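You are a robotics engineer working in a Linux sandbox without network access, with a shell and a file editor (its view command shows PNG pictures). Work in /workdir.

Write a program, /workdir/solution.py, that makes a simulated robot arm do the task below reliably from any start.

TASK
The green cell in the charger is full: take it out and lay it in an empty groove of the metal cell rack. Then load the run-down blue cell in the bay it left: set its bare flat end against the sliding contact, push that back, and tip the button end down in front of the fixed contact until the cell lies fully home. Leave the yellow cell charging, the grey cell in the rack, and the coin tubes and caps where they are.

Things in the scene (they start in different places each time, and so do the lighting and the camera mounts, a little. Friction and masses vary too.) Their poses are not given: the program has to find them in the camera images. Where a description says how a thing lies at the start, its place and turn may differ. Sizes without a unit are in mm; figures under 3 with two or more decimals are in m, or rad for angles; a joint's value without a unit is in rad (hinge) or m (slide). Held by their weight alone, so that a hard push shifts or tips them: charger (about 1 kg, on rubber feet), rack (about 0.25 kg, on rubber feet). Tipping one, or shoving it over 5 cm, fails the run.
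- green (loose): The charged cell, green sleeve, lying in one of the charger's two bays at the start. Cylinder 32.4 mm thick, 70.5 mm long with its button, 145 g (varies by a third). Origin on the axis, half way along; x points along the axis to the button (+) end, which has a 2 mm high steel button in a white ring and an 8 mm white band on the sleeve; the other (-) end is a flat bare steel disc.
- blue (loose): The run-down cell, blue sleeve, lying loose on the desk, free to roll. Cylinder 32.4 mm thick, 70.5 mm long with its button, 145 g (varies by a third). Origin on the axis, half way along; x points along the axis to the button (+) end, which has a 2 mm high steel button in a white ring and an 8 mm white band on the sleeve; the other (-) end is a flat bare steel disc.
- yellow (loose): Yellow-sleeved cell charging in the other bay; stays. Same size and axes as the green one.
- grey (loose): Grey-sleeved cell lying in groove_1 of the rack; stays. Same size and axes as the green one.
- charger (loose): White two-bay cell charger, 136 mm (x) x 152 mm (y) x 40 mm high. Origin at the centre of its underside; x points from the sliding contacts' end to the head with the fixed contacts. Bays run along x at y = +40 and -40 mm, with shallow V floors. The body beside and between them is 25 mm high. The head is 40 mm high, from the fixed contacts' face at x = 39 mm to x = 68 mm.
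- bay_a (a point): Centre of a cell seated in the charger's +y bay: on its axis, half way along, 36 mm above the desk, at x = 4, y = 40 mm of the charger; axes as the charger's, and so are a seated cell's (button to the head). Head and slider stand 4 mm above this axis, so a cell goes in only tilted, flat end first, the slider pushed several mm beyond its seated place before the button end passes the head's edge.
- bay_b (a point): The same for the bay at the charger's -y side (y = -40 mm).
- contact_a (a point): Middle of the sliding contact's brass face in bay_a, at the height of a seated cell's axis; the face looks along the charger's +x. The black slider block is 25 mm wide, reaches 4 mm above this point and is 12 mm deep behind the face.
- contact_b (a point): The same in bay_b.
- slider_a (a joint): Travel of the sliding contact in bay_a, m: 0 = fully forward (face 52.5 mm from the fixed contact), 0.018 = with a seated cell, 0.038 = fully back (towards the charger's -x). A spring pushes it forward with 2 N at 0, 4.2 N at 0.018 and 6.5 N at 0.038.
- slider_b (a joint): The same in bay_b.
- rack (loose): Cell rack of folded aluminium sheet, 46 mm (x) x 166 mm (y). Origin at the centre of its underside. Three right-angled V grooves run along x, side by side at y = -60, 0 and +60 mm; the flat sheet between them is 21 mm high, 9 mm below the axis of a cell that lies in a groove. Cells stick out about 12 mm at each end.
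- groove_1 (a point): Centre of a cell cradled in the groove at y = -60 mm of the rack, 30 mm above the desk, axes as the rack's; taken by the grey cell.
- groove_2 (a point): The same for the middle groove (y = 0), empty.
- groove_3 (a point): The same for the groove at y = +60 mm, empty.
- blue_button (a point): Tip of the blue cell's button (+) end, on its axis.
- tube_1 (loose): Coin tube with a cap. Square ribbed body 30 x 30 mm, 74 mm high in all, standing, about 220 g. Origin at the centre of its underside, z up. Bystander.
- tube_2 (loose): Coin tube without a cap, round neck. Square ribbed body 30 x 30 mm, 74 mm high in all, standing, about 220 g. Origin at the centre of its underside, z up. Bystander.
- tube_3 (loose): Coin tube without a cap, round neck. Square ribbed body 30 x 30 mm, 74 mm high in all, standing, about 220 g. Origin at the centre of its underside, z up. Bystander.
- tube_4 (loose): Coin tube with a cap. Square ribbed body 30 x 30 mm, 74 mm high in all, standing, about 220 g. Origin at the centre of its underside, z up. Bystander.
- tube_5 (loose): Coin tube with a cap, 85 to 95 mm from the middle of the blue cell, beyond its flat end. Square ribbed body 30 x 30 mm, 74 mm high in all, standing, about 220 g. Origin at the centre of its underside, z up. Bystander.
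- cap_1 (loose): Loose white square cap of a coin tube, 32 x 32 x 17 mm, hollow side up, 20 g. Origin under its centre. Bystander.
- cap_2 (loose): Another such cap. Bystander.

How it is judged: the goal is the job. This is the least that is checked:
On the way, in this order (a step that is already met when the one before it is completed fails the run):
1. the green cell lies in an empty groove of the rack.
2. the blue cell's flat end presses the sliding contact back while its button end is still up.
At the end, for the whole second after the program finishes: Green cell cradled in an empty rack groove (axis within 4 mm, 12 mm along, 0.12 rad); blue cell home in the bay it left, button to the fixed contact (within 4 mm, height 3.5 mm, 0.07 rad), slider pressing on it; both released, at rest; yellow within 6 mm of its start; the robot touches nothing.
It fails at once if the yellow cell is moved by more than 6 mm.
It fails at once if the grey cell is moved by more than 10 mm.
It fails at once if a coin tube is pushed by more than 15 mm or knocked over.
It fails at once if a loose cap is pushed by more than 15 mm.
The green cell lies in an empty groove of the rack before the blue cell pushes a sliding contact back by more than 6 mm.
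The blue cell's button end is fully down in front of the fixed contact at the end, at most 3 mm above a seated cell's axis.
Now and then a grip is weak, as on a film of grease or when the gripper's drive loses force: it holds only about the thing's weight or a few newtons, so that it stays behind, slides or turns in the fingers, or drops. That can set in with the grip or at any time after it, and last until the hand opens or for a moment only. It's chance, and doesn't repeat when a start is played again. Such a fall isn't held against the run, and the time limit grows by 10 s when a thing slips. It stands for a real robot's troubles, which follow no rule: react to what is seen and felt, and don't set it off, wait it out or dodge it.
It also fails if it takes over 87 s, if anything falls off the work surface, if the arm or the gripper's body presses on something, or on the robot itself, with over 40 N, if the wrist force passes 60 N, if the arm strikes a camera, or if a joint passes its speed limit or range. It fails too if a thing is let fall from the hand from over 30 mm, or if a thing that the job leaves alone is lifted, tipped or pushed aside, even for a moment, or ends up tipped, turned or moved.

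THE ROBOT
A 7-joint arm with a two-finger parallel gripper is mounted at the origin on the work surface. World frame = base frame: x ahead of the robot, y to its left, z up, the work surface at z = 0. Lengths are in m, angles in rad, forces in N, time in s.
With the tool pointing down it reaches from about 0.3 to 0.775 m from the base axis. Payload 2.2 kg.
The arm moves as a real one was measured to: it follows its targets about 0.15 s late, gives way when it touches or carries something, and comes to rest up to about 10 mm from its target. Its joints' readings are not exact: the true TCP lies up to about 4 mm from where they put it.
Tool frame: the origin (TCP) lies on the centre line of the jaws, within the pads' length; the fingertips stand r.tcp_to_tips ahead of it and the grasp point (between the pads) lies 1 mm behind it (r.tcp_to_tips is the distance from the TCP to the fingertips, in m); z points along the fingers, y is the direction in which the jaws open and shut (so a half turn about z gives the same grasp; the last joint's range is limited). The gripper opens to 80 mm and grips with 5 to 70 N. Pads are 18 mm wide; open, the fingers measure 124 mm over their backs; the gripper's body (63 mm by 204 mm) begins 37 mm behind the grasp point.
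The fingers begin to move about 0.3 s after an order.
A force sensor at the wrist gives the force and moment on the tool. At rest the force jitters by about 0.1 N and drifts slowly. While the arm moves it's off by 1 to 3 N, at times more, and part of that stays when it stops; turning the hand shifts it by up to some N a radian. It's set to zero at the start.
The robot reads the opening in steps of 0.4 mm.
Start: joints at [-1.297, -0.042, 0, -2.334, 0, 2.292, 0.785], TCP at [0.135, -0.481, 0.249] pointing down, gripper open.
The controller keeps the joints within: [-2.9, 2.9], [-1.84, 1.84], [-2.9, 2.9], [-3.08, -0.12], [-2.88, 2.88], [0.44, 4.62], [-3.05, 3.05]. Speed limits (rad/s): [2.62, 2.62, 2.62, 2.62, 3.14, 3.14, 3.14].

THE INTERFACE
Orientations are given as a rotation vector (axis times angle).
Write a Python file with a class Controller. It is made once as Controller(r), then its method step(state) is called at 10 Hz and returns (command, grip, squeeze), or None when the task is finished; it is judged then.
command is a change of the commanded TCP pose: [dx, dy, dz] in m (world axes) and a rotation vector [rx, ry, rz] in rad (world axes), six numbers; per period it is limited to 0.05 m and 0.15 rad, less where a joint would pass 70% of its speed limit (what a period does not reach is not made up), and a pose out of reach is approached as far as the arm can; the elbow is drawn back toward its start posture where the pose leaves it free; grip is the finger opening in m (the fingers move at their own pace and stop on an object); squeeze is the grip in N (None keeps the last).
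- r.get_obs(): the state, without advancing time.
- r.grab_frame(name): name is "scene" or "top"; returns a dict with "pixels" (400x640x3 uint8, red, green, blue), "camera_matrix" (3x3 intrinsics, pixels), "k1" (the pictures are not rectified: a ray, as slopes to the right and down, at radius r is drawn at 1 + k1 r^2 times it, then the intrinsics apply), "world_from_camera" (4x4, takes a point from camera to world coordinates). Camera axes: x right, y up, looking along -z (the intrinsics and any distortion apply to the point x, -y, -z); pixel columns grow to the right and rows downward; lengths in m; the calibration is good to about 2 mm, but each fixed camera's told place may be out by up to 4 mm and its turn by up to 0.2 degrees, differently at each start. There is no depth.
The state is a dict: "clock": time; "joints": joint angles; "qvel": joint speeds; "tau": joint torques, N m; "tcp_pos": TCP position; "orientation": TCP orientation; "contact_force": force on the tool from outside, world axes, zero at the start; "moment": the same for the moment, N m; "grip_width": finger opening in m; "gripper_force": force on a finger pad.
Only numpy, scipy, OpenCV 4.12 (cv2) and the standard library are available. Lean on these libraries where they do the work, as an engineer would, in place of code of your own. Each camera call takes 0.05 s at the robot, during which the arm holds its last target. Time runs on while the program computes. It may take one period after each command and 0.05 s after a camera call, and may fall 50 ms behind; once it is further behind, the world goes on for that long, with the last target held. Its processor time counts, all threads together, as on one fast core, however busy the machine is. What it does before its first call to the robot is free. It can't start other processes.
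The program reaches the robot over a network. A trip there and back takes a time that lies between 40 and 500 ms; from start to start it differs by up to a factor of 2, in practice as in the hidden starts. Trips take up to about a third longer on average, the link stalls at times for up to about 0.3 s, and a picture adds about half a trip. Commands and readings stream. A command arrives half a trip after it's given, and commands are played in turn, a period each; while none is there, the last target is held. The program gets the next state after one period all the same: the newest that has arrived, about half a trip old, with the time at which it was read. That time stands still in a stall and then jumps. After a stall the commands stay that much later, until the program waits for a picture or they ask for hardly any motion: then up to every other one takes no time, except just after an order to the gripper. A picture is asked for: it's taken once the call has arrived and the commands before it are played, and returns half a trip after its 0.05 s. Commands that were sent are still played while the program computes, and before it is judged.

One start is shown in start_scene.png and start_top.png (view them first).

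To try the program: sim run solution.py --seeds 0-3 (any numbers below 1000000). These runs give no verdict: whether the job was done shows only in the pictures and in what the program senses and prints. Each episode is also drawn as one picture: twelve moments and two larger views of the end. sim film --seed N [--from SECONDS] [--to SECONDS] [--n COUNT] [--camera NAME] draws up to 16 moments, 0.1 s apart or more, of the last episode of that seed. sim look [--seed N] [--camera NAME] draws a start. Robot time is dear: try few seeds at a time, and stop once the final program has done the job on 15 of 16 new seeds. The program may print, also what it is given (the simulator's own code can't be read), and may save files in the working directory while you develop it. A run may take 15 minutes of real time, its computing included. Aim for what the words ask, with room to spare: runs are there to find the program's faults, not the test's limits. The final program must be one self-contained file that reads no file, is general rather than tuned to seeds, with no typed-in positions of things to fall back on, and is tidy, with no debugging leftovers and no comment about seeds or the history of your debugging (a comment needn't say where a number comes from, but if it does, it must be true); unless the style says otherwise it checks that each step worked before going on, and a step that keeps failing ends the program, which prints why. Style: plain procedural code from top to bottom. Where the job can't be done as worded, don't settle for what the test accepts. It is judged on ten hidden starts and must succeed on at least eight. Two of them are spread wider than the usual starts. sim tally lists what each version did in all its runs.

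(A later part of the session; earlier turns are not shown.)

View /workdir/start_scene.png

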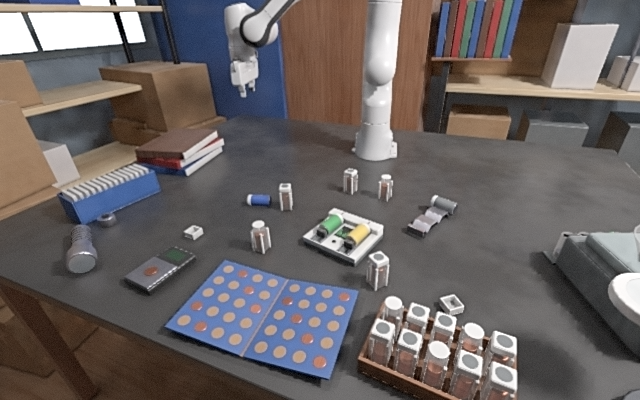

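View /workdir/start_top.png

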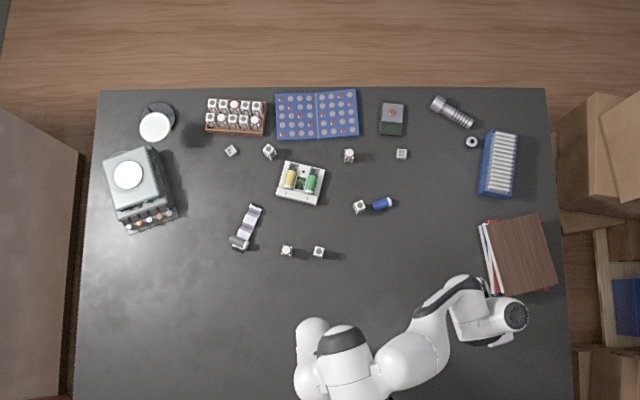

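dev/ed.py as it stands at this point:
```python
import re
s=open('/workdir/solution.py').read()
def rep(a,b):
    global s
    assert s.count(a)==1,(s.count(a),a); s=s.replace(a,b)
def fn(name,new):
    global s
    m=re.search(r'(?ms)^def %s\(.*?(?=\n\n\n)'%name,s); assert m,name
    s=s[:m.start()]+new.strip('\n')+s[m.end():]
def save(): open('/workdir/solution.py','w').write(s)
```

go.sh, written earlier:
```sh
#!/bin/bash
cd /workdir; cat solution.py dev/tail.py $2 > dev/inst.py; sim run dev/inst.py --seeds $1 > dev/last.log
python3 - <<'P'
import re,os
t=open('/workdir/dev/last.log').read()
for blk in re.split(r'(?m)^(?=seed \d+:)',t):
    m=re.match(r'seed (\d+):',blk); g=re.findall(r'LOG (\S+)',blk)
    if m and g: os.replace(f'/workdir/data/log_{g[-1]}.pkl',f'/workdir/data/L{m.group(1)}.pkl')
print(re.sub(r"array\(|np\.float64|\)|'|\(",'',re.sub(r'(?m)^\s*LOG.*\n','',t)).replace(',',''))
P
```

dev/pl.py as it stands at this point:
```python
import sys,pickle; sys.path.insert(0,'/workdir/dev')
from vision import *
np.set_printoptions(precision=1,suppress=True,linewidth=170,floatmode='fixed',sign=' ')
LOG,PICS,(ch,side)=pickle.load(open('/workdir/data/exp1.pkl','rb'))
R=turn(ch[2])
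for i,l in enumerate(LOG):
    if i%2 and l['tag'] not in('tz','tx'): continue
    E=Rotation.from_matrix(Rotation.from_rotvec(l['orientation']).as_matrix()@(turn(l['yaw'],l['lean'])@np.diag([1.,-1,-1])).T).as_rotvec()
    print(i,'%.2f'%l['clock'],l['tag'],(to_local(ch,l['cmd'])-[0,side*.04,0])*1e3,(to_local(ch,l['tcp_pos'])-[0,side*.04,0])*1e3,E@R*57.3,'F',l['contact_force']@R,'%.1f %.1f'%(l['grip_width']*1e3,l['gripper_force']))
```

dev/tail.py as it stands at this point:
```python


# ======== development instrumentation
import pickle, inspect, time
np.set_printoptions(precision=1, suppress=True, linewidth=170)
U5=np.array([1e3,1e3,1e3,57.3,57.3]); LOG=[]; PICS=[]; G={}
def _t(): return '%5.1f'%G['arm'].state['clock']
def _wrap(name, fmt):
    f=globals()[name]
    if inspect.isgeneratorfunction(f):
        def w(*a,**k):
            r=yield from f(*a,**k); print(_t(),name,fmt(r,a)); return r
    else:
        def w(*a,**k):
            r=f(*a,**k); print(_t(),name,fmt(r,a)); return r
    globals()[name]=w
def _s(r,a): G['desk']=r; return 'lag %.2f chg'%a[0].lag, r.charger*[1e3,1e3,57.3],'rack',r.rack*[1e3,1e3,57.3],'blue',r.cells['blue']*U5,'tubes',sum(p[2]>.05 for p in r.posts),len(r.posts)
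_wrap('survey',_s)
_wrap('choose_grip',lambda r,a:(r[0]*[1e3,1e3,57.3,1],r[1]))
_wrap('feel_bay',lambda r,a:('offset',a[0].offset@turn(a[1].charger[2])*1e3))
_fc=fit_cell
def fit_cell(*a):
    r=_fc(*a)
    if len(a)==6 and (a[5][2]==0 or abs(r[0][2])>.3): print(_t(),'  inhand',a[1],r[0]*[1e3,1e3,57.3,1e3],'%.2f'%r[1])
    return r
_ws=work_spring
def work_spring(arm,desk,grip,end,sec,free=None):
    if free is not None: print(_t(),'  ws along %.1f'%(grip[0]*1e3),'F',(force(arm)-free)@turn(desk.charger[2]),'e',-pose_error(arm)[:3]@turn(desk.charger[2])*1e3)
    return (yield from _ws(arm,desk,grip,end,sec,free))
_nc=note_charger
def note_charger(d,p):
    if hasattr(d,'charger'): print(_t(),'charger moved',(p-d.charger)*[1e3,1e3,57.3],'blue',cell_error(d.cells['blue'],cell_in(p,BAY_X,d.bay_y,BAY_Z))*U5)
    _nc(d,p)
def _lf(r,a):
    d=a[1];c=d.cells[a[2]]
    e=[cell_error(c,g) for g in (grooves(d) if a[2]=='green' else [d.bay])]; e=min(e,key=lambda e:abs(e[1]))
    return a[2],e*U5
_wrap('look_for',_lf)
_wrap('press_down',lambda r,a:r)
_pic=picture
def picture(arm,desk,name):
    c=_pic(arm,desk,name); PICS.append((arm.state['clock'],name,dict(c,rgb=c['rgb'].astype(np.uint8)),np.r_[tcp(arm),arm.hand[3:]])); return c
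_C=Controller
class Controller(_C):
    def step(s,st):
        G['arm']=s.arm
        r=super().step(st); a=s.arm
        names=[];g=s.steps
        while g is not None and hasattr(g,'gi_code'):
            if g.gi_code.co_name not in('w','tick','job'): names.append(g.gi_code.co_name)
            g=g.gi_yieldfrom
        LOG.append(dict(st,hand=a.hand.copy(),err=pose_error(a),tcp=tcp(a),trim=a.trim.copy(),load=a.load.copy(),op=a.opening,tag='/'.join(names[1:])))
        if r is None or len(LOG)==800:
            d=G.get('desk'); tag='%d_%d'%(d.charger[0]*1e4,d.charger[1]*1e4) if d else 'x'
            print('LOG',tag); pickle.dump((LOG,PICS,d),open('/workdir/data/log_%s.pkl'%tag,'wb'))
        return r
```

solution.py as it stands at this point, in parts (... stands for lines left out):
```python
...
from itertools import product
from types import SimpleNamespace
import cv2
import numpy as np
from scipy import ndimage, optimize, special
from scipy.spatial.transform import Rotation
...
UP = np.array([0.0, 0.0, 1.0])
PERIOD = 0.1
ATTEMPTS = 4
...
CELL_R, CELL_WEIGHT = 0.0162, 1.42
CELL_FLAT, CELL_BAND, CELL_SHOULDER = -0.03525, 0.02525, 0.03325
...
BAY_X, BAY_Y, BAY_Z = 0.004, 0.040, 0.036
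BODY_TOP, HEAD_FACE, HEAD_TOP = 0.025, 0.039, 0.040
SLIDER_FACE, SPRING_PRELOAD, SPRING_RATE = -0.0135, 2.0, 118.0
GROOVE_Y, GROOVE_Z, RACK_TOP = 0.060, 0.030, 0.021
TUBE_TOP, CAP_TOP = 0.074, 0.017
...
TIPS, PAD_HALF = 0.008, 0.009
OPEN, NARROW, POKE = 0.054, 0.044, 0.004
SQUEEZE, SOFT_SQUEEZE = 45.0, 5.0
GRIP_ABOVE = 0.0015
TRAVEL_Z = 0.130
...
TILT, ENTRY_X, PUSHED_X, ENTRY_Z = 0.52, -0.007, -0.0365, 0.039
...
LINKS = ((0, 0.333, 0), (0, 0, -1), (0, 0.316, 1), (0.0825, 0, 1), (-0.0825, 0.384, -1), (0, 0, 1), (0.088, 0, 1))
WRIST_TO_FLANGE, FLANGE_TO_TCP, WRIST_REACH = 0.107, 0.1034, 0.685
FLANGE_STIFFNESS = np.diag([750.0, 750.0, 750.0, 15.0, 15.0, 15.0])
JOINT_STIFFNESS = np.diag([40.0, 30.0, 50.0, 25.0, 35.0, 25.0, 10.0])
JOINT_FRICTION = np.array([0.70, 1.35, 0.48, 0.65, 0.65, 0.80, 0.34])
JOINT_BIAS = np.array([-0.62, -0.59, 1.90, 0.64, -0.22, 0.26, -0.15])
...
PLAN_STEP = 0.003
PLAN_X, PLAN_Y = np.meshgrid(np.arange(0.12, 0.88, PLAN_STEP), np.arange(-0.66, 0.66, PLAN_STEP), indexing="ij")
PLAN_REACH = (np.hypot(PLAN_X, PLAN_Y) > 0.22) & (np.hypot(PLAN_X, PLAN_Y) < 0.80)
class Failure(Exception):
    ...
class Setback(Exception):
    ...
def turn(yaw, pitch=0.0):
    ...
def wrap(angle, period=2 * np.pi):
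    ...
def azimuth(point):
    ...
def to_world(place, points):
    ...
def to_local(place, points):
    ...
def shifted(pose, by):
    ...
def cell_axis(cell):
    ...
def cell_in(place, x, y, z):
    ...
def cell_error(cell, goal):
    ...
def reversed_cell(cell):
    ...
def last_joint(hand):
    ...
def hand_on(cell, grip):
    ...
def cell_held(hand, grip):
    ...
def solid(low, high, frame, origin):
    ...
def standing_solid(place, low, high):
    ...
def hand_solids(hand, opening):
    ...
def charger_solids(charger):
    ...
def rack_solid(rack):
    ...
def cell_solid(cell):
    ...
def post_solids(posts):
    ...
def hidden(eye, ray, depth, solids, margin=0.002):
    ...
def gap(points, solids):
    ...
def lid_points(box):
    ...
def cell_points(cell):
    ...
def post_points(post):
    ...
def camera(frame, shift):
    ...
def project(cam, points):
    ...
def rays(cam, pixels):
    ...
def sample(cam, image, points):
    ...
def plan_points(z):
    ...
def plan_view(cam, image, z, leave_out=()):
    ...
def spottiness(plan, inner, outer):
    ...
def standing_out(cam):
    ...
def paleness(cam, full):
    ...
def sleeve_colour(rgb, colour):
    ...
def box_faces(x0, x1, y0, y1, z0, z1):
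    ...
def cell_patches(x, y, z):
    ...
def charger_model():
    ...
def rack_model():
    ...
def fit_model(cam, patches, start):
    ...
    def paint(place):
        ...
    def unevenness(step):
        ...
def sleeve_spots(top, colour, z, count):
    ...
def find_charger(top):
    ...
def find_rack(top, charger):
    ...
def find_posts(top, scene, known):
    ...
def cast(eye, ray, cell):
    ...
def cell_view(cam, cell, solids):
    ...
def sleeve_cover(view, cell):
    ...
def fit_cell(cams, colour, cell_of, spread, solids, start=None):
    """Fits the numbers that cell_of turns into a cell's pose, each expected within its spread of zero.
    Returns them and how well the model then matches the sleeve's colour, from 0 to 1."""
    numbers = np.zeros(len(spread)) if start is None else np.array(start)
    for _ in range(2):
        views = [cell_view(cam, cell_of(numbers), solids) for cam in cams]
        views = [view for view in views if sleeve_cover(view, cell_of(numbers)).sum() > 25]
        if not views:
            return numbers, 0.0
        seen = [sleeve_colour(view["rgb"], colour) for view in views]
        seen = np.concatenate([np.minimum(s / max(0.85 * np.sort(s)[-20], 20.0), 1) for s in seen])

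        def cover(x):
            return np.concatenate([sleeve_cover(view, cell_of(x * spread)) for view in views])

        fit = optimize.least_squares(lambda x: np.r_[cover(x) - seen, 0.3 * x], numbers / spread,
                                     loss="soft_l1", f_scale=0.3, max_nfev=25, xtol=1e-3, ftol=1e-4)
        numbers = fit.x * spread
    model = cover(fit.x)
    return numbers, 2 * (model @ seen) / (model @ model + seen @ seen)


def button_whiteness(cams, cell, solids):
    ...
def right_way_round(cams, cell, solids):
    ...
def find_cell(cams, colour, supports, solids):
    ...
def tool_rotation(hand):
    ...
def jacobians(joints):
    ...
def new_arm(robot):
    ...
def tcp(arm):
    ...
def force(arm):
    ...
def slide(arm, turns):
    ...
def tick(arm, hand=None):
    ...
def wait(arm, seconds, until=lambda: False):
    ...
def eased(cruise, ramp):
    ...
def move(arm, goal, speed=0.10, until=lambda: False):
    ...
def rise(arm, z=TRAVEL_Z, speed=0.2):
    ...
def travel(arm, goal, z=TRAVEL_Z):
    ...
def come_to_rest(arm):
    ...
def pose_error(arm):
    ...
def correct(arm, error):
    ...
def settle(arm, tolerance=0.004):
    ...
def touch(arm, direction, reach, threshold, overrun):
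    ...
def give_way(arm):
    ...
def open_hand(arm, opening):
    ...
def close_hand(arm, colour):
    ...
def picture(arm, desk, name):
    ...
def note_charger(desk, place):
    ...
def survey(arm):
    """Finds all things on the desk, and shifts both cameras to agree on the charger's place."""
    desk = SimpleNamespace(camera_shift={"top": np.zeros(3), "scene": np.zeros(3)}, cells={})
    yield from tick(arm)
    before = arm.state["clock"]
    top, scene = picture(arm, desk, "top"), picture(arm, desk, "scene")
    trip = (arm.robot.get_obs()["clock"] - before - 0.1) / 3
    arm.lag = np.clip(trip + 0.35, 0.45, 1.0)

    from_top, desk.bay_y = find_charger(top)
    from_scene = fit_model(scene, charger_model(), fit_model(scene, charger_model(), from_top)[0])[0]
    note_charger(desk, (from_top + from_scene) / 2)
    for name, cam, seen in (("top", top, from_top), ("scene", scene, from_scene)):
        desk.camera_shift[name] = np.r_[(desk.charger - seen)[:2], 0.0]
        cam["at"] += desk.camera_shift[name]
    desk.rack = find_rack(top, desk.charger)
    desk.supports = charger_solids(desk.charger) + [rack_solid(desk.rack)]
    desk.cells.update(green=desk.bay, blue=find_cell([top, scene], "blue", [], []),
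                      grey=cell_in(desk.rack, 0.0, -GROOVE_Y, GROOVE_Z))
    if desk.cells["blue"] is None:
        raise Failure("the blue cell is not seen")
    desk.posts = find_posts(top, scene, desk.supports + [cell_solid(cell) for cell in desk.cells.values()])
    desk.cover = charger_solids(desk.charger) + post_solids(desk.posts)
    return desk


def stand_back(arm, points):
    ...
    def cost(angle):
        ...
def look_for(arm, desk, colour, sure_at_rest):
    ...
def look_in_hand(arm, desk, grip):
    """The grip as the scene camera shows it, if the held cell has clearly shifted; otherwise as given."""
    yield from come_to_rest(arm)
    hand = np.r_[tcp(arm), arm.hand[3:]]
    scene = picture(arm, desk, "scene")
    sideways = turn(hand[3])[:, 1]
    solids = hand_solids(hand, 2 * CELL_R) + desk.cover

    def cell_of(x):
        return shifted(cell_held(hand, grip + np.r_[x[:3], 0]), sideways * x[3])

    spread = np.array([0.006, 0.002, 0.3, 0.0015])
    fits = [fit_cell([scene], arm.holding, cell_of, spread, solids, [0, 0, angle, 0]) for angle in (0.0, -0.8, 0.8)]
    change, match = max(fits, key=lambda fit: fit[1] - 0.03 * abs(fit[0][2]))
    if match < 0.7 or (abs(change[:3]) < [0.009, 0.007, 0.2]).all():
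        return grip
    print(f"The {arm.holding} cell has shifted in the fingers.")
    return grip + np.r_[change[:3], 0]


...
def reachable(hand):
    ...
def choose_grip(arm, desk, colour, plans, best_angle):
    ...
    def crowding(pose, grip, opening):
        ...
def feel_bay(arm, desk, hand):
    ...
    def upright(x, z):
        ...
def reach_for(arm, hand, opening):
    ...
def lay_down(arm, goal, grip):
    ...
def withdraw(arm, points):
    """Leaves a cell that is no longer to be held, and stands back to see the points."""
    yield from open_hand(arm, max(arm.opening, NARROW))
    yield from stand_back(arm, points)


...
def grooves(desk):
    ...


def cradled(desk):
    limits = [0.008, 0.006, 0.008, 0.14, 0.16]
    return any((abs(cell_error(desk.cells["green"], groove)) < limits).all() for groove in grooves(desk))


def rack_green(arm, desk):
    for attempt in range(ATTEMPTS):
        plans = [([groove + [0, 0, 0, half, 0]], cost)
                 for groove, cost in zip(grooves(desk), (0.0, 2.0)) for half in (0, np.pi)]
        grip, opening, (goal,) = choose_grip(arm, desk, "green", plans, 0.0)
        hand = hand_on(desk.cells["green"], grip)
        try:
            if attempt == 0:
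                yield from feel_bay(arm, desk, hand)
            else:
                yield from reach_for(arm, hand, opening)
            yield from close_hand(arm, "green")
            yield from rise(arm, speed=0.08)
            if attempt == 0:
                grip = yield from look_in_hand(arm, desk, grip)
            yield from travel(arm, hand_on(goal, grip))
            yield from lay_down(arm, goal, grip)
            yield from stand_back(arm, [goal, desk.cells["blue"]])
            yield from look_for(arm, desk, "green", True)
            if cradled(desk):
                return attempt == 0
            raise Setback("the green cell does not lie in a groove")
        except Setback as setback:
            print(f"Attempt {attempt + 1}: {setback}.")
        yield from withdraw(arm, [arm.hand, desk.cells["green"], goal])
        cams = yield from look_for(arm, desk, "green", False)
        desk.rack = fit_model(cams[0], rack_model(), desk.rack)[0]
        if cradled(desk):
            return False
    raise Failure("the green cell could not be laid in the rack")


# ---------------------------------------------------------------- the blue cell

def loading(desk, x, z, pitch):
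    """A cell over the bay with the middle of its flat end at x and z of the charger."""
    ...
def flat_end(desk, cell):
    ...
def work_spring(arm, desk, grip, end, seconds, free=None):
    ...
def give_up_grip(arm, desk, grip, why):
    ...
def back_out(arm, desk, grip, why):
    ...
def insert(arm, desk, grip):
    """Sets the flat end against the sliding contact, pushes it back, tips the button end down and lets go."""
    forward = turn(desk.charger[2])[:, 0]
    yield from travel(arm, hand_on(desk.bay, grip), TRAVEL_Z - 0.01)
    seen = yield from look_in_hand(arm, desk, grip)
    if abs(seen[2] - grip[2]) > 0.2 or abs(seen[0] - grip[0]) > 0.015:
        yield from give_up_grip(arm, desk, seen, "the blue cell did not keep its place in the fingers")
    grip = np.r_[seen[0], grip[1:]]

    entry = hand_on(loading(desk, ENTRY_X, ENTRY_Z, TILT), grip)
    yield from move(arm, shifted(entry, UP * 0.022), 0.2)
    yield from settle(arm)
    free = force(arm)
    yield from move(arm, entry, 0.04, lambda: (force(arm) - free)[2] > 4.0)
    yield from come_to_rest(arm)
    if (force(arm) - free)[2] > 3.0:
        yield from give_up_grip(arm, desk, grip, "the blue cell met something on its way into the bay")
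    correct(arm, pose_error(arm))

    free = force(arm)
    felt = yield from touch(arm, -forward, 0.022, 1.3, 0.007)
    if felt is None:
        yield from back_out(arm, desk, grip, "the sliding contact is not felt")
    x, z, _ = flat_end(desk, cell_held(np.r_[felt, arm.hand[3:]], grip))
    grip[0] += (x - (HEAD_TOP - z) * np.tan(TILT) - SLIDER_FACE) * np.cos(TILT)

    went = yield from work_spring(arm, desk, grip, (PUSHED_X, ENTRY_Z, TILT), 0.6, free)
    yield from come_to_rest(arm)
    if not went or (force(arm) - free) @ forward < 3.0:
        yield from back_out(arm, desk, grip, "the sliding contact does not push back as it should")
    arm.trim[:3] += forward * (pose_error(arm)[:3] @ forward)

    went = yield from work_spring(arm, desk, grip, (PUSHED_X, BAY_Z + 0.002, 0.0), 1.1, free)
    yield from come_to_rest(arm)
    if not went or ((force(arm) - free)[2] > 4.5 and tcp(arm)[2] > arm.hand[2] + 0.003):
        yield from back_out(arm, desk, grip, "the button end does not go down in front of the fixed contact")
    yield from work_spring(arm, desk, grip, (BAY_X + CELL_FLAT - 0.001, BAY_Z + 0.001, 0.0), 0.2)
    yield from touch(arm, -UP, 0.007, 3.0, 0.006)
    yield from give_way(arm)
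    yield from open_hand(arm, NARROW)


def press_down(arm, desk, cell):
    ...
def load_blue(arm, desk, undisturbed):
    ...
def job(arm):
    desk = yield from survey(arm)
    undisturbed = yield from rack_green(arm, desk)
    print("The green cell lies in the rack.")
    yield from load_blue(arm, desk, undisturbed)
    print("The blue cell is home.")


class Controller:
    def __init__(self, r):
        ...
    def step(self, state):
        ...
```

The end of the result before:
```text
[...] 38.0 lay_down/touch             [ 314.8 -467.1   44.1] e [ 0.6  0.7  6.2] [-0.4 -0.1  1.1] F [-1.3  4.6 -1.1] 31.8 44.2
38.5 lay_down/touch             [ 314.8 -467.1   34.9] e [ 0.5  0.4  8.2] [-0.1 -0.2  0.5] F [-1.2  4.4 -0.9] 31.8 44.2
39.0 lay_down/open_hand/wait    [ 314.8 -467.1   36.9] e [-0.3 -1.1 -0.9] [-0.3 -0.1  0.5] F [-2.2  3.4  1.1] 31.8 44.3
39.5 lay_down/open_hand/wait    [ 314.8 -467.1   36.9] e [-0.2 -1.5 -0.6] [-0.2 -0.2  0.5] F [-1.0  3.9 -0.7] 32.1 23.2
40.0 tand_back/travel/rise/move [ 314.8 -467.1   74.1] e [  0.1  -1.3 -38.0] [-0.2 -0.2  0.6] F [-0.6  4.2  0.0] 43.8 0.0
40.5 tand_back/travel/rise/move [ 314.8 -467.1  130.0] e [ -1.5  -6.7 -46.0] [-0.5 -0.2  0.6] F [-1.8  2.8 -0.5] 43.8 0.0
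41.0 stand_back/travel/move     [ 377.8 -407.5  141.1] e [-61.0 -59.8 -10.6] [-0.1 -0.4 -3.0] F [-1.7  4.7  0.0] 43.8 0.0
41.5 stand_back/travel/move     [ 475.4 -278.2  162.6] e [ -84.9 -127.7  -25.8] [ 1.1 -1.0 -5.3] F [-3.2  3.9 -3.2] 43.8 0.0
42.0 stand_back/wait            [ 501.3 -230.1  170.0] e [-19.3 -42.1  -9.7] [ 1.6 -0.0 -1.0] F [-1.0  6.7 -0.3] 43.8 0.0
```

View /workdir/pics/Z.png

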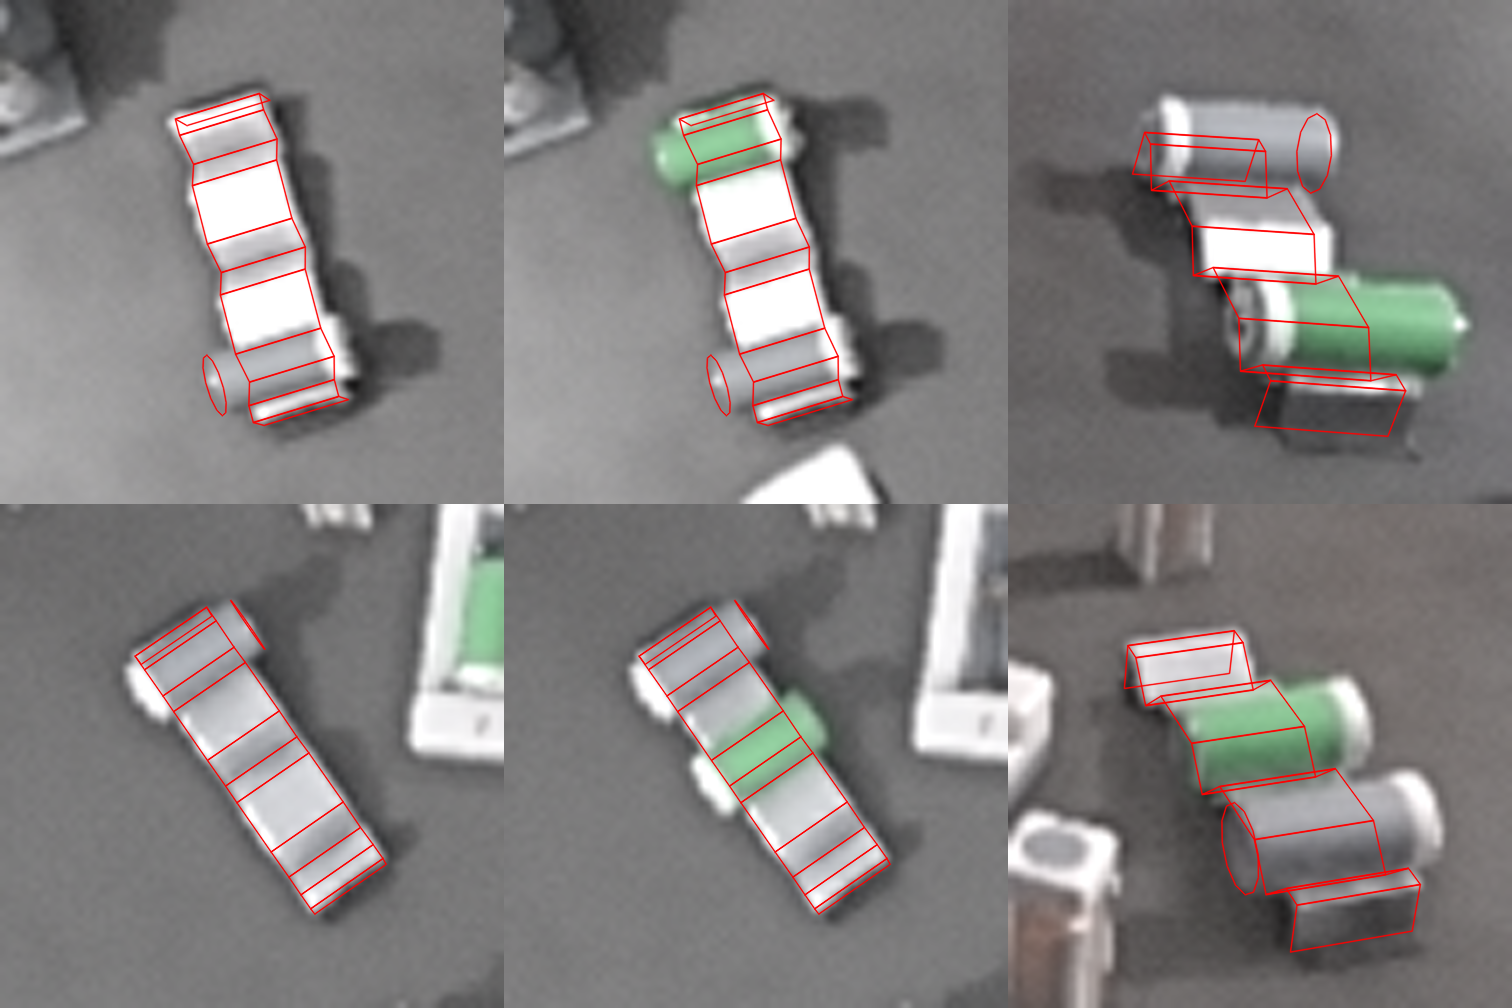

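```bash
cd /workdir; python3 - <<'E'
import sys; sys.path.insert(0,'/workdir/dev')
from ed import *
fn('cradled','''
def cradled(desk, top):
    """Whether the green cell lies straight above an empty groove's middle, where only a cradled cell rests."""
    for groove in grooves(desk):
        for way in (groove, groove + [0, 0, 0, np.pi, 0]):
            cell, match = fit_level_cell(top, "green", way)
            if match > 0.85 and (abs(cell_error(cell, groove))[:4] < [0.009, 0.0045, 1.0, 0.11]).all():
                if abs(wrap(cell[3] - desk.cells["green"][3])) < np.pi / 2:
                    return True
    return False
''')
fn('find_cell','''
def fit_level_cell(top, colour, start):
    """A level cell at the height of start as the top camera sees it, and the match."""
    free = np.eye(5)[[0, 1, 3]]
    step, match = fit_cell([top], colour, lambda x: start + x @ free, np.array([0.02, 0.02, 1.0]), [])
    return start + step @ free, match


def fit_raised_cell(cams, colour, start, solids):
    """A cell at any height and pitch near start as both cameras see it, and the match."""
    step, match = fit_cell(cams, colour, lambda x: start + x, np.array([0.02, 0.02, 0.02, 1.0, 0.5]), solids)
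    cell = start + step
    cell[2] = max(cell[2], CELL_R)
    return cell, match


def find_cell(cams, colour, supports, solids):
    """Pose of a loose cell, or None. It lies flat on the desk unless it is over one of the supports."""
    fits = []
    for spot, yaw in product(sleeve_spots(cams[0], colour, 0.028, 2), np.arange(3) * np.pi / 3):
        if gap(np.array([[*spot, 0.01]]), supports) < 0.025:
            fits.append(fit_raised_cell(cams, colour, np.r_[spot, BAY_Z, yaw, 0.0], solids))
        else:
            fits.append(fit_level_cell(cams[0], colour, np.r_[spot, CELL_R, yaw, 0.0]))
    cell, match = max(fits, key=lambda fit: fit[1])
    return right_way_round(cams, cell, solids) if match > 0.8 else None
''')
rep('''        seen = [sleeve_colour(view["rgb"], colour) for view in views]
''','''        weight = np.concatenate([np.full(len(view["ray"]), view["size"] / views[0]["size"]) for view in views])
        seen = [sleeve_colour(view["rgb"], colour) for view in views]
''')
rep("np.r_[cover(x) - seen, 0.3 * x]","np.r_[weight * (cover(x) - seen), 0.3 * x]")
rep("desk.cover = charger_solids(desk.charger) + post_solids(desk.posts)","desk.cover = desk.supports + post_solids(desk.posts)")
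rep("fit[1] - 0.03 * abs(fit[0][2]))","fit[1] - 0.003 * np.sum((fit[0] / spread) ** 2))")
rep("(PUSHED_X, BAY_Z + 0.002, 0.0), 1.1, free)","(PUSHED_X + 0.0015, BAY_Z + 0.002, 0.0), 1.1, free)")
fn('rack_green','''
def rack_green(arm, desk):
    """Returns whether the first attempt worked, so that nothing else can have been knocked about."""
    for attempt in range(ATTEMPTS):
        plans = [([groove + [0, 0, 0, half, 0]], cost)
                 for groove, cost in zip(grooves(desk), (0.0, 2.0)) for half in (0, np.pi)]
        grip, opening, (goal,) = choose_grip(arm, desk, "green", plans, 0.0)
        hand = hand_on(desk.cells["green"], grip)
        lost = False
        try:
            if attempt == 0:
                yield from feel_bay(arm, desk, hand)
            else:
                yield from reach_for(arm, hand, opening)
            yield from close_hand(arm, "green")
            yield from rise(arm, speed=0.08)
            if np.linalg.norm(hand[:2] - desk.bay[:2]) < 0.05:
                grip = yield from look_in_hand(arm, desk, grip)
            yield from travel(arm, hand_on(goal, grip))
            yield from lay_down(arm, goal, grip)
        except Setback as setback:
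            print(f"Attempt {attempt + 1}: {setback}.")
            lost = True
        yield from withdraw(arm, [arm.hand, desk.cells["green" if lost else "blue"]])
        top, _ = yield from look_for(arm, desk, "green", not lost)
        if cradled(desk, top):
            return attempt == 0 and not lost
        print("The green cell does not lie in a groove yet.")
        desk.rack = fit_model(top, rack_model(), desk.rack)[0]
    raise Failure("the green cell could not be laid in the rack")
''')
fn('cradled','''
def cradled(desk, top):
    """Whether the green cell lies straight over an empty groove's middle, where only a cradled cell rests."""
    seen = desk.cells["green"]
    cell, match = fit_level_cell(top, "green", np.r_[seen[:2], GROOVE_Z, seen[3], 0.0])
    errors = [abs(cell_error(cell, groove))[[0, 1, 3]] for groove in grooves(desk)]
    return match > 0.85 and abs(seen[4]) < 0.3 and any((error < [0.009, 0.0045, 0.11]).all() for error in errors)
''')
rep('''    yield from open_hand(arm, max(arm.opening, NARROW))
    yield from stand_back''','''    if arm.state["gripper_force"] > 0.1 or arm.holding:
        yield from open_hand(arm, max(arm.opening, NARROW))
    yield from stand_back''')
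save()
t=open('/workdir/dev/tail.py').read()
t=t.replace("_pic=picture","""def _cr(r,a):
    d=a[0];s=d.cells['green'];c,m=fit_level_cell(a[1],'green',np.r_[s[:2],GROOVE_Z,s[3],0]); return r,min([cell_error(c,g)*U5 for g in grooves(d)],key=lambda e:abs(e[1])),'%.2f'%m
_wrap('cradled',_cr)
_pic=picture""").replace("(a[5][2]==0 or abs(r[0][2])>.3)","(a[5][2]==0 or r[1]>.96 and abs(r[0][2])>.3)")
open('/workdir/dev/tail.py','w').write(t)
E
dev/go.sh 0-3
```

```text
seed 0: ran 51.53 s 0.78 s of it while the program computed
  peaks forces smoothed over 0.04 s; joint_speed as a share of its limit: {wrist_N: 12.41 joint_speed: 0.44}
  printed:
      0.0 survey lag 0.49 chg [ 585.7  -63.7 -202.4] rack [399.6 435.2 286.9] blue [ 527.4 -275.3   16.2   36.     0. ] tubes 6 12
      0.0 choose_grip [0.  1.5 0.  1. ] 0.054
     11.7 feel_bay offset [-2.6 -1.3  1.8]
     14.1   inhand green [-1.8 -0.6  1.4 -0.3] 0.99
     22.7 look_for green [-1.7  1.6  4.   8.3  4.2]
     22.7 cradled True [-0.7  1.4  0.   1.9  0. ] 0.98
    The green cell lies in the rack.
     22.7 look_for blue [-30.6 177.8 -19.8  58.5   0. ]
     22.7 choose_grip [ 0.   1.5 10.   0. ] 0.054
     37.4   inhand blue [-2.8 -4.3  6.8  0.5] 0.94
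     42.1   ws along -3.2 F [ 1.7 -0.3  0.5] e [5.9 2.2 0.6]
     43.5   ws along -3.2 F [ 4.6 -0.9  4.7] e [-0.4  2.4  1.9]
     49.5 look_for blue [-0.9 -0.   1.   1.1  0.6]
     49.5 charger moved [-0.3 -0.4  0.1] blue [-1.  -0.5  1.   1.   0.6]
    The blue cell is home.
seed 1: stopped at 87.00 s: out of time 87.0 s 1.31 s of it while the program computed
  peaks forces smoothed over 0.04 s; joint_speed as a share of its limit: {wrist_N: 11.58 joint_speed: 0.49}
  printed:
      0.0 survey lag 0.50 chg [ 629.3  -20.  -159.7] rack [ 485.5 -321.3  255.1] blue [505.6 223.4  16.2 218.2  -0. ] tubes 8 13
      0.0 choose_grip [0.  1.5 0.  1. ] 0.054
     12.8 feel_bay offset [3.1 7.7 2. ]
     15.2   inhand green [ 4.4  2.3 -1.9 -0.7] 0.98
     22.7 look_for green [-2.2  0.9 -1.2 -2.  -0.2]
     22.7 cradled True [-0.9  1.5  0.  -2.   0. ] 0.98
    The green cell lies in the rack.
     22.7 look_for blue [  27.1 -311.4  -19.8   18.1   -0. ]
     22.7 choose_grip [ 0.   1.5 15.   1. ] 0.054
     33.5   inhand blue [ 9.1  0.7  2.3 -0.7] 0.96
    The blue cell has shifted in the fingers.
     38.6   ws along -0.4 F [ 1.5 -0.7  0.5] e [4.6 0.3 0.8]
     40.0   ws along -0.4 F [ 5.  -0.7  4.4] e [0.1 0.4 2.6]
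    Attempt 1: the button end does not go down in front of the fixed contact.
     49.6 look_for blue [15.2  0.1 12.3  1.6 22.9]
     49.6 charger moved [-0.1  0.   0.2] blue [15.4  0.1 12.3  1.4 22.9]
     49.6 choose_grip [ 0.   1.5 15.   1. ] 0.054
     59.1   inhand blue [ 1.3 -0.2  4.1 -1.1] 0.96
     63.7   ws along -3.7 F [ 1.6 -0.4  1. ] e [6.4 0.5 0.2]
     65.1   ws along -3.7 F [ 4.9 -1.   4.9] e [0.4 0.5 2. ]
    Attempt 2: the button end does not go down in front of the fixed contact.
     74.4 look_for blue [14.9 -0.3 12.1  0.6 22.8]
     74.4 charger moved [-0.2 -0.1 -0.1] blue [14.6 -0.2 12.1  0.6 22.8]
     74.4 choose_grip [ 0.   1.5 15.   1. ] 0.054
     84.0   inhand blue [ 1.1 -0.2  3.8 -1.1] 0.96
seed 2: ran 61.68 s 1.07 s of it while the program computed
  peaks forces smoothed over 0.04 s; joint_speed as a share of its limit: {wrist_N: 13.77 joint_speed: 0.39}
  printed:
      0.0 survey lag 0.47 chg [ 541.   -13.3 -198.8] rack [ 431.6 -428.   321.6] blue [536.8 370.5  16.2 267.3  -0. ] tubes 8 13
      0.0 choose_grip [0.  1.5 0.  1. ] 0.054
     12.8 feel_bay offset [4.8 4.9 1.4]
    Attempt 1: the green cell slipped out of the fingers.
     19.0 look_for green [-162.4  295.     6.1   21.7   -2.9]
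     19.0 cradled False [-162.2  295.8    0.    18.7    0. ] 0.95
    The green cell does not lie in a groove yet.
     19.0 choose_grip [0.  1.5 0.  1. ] 0.054
     26.8   inhand green [-0.5  0.5 -0.2 -0.1] 0.98
     34.9 look_for green [-1.6  0.6 -2.2 -0.9  5. ]
     34.9 cradled True [ 0.5  0.9  0.  -3.2  0. ] 0.99
    The green cell lies in the rack.
     36.6 look_for blue [ 123.3 -402.1  -19.8  -73.9   -0. ]
     36.6 choose_grip [ 0.   1.5 10.   1. ] 0.054
     48.1   inhand blue [-1.8  0.1 -0.1  0. ] 0.98
     52.5   ws along -2.0 F [1.4 0.3 0.6] e [ 4.8 -0.2  0.8]
     53.9   ws along -2.0 F [4.6 0.3 3.6] e [-0.1  0.1  1.8]
     59.8 look_for blue [-0.3 -0.7  0.3  2.4 -1.8]
     59.8 charger moved [-0.   0.4 -0.1] blue [-0.5 -0.4  0.3  2.5 -1.8]
    The blue cell is home.
seed 3: ran 48.79 s 0.69 s of it while the program computed
  peaks forces smoothed over 0.04 s; joint_speed as a share of its limit: {wrist_N: 15.94 joint_speed: 0.53}
  printed:
      0.0 survey lag 0.49 chg [465.   72.  183.3] rack [ 382.7 -318.1   70. ] blue [482.7 343.   16.2 106.1   0. ] tubes 8 13
      0.0 choose_grip [0.  1.5 0.  1. ] 0.054
     12.7 feel_bay offset [2.2 0.2 1. ]
     15.1   inhand green [ 6.5  1.4 -3.5  0.2] 0.98
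     23.2 look_for green [ 0.4  1.1  2.   0.4 -1.9]
     23.2 cradled True [-0.6  0.2  0.   0.2  0. ] 0.99
    The green cell lies in the rack.
     23.2 look_for blue [ -37.3 -229.4  -19.8  -77.1    0. ]
     23.2 choose_grip [ 0.   1.5 10.   1. ] 0.054
     34.9   inhand blue [ 7.3  1.6 -3.4  0.3] 0.98
     39.4   ws along -3.3 F [ 1.3 -0.5  0.9] e [ 5.4 -1.3  0.7]
     40.8   ws along -3.3 F [4.8 0.3 4.3] e [-0.2 -1.3  2.2]
     46.7 look_for blue [-0.9 -0.5 -0.2 -0.5 -1.7]
     46.7 charger moved [ 0.1 -0.1  0.1] blue [-0.9 -0.6 -0.2 -0.5 -1.7]
    The blue cell is home.
seed 0 drawn picture: /workdir/pics/film_27_0.png
seed 1 drawn picture: /workdir/pics/film_27_1.png
seed 2 drawn picture: /workdir/pics/film_27_2.png
seed 3 drawn picture: /workdir/pics/film_27_3.png
4 run
```

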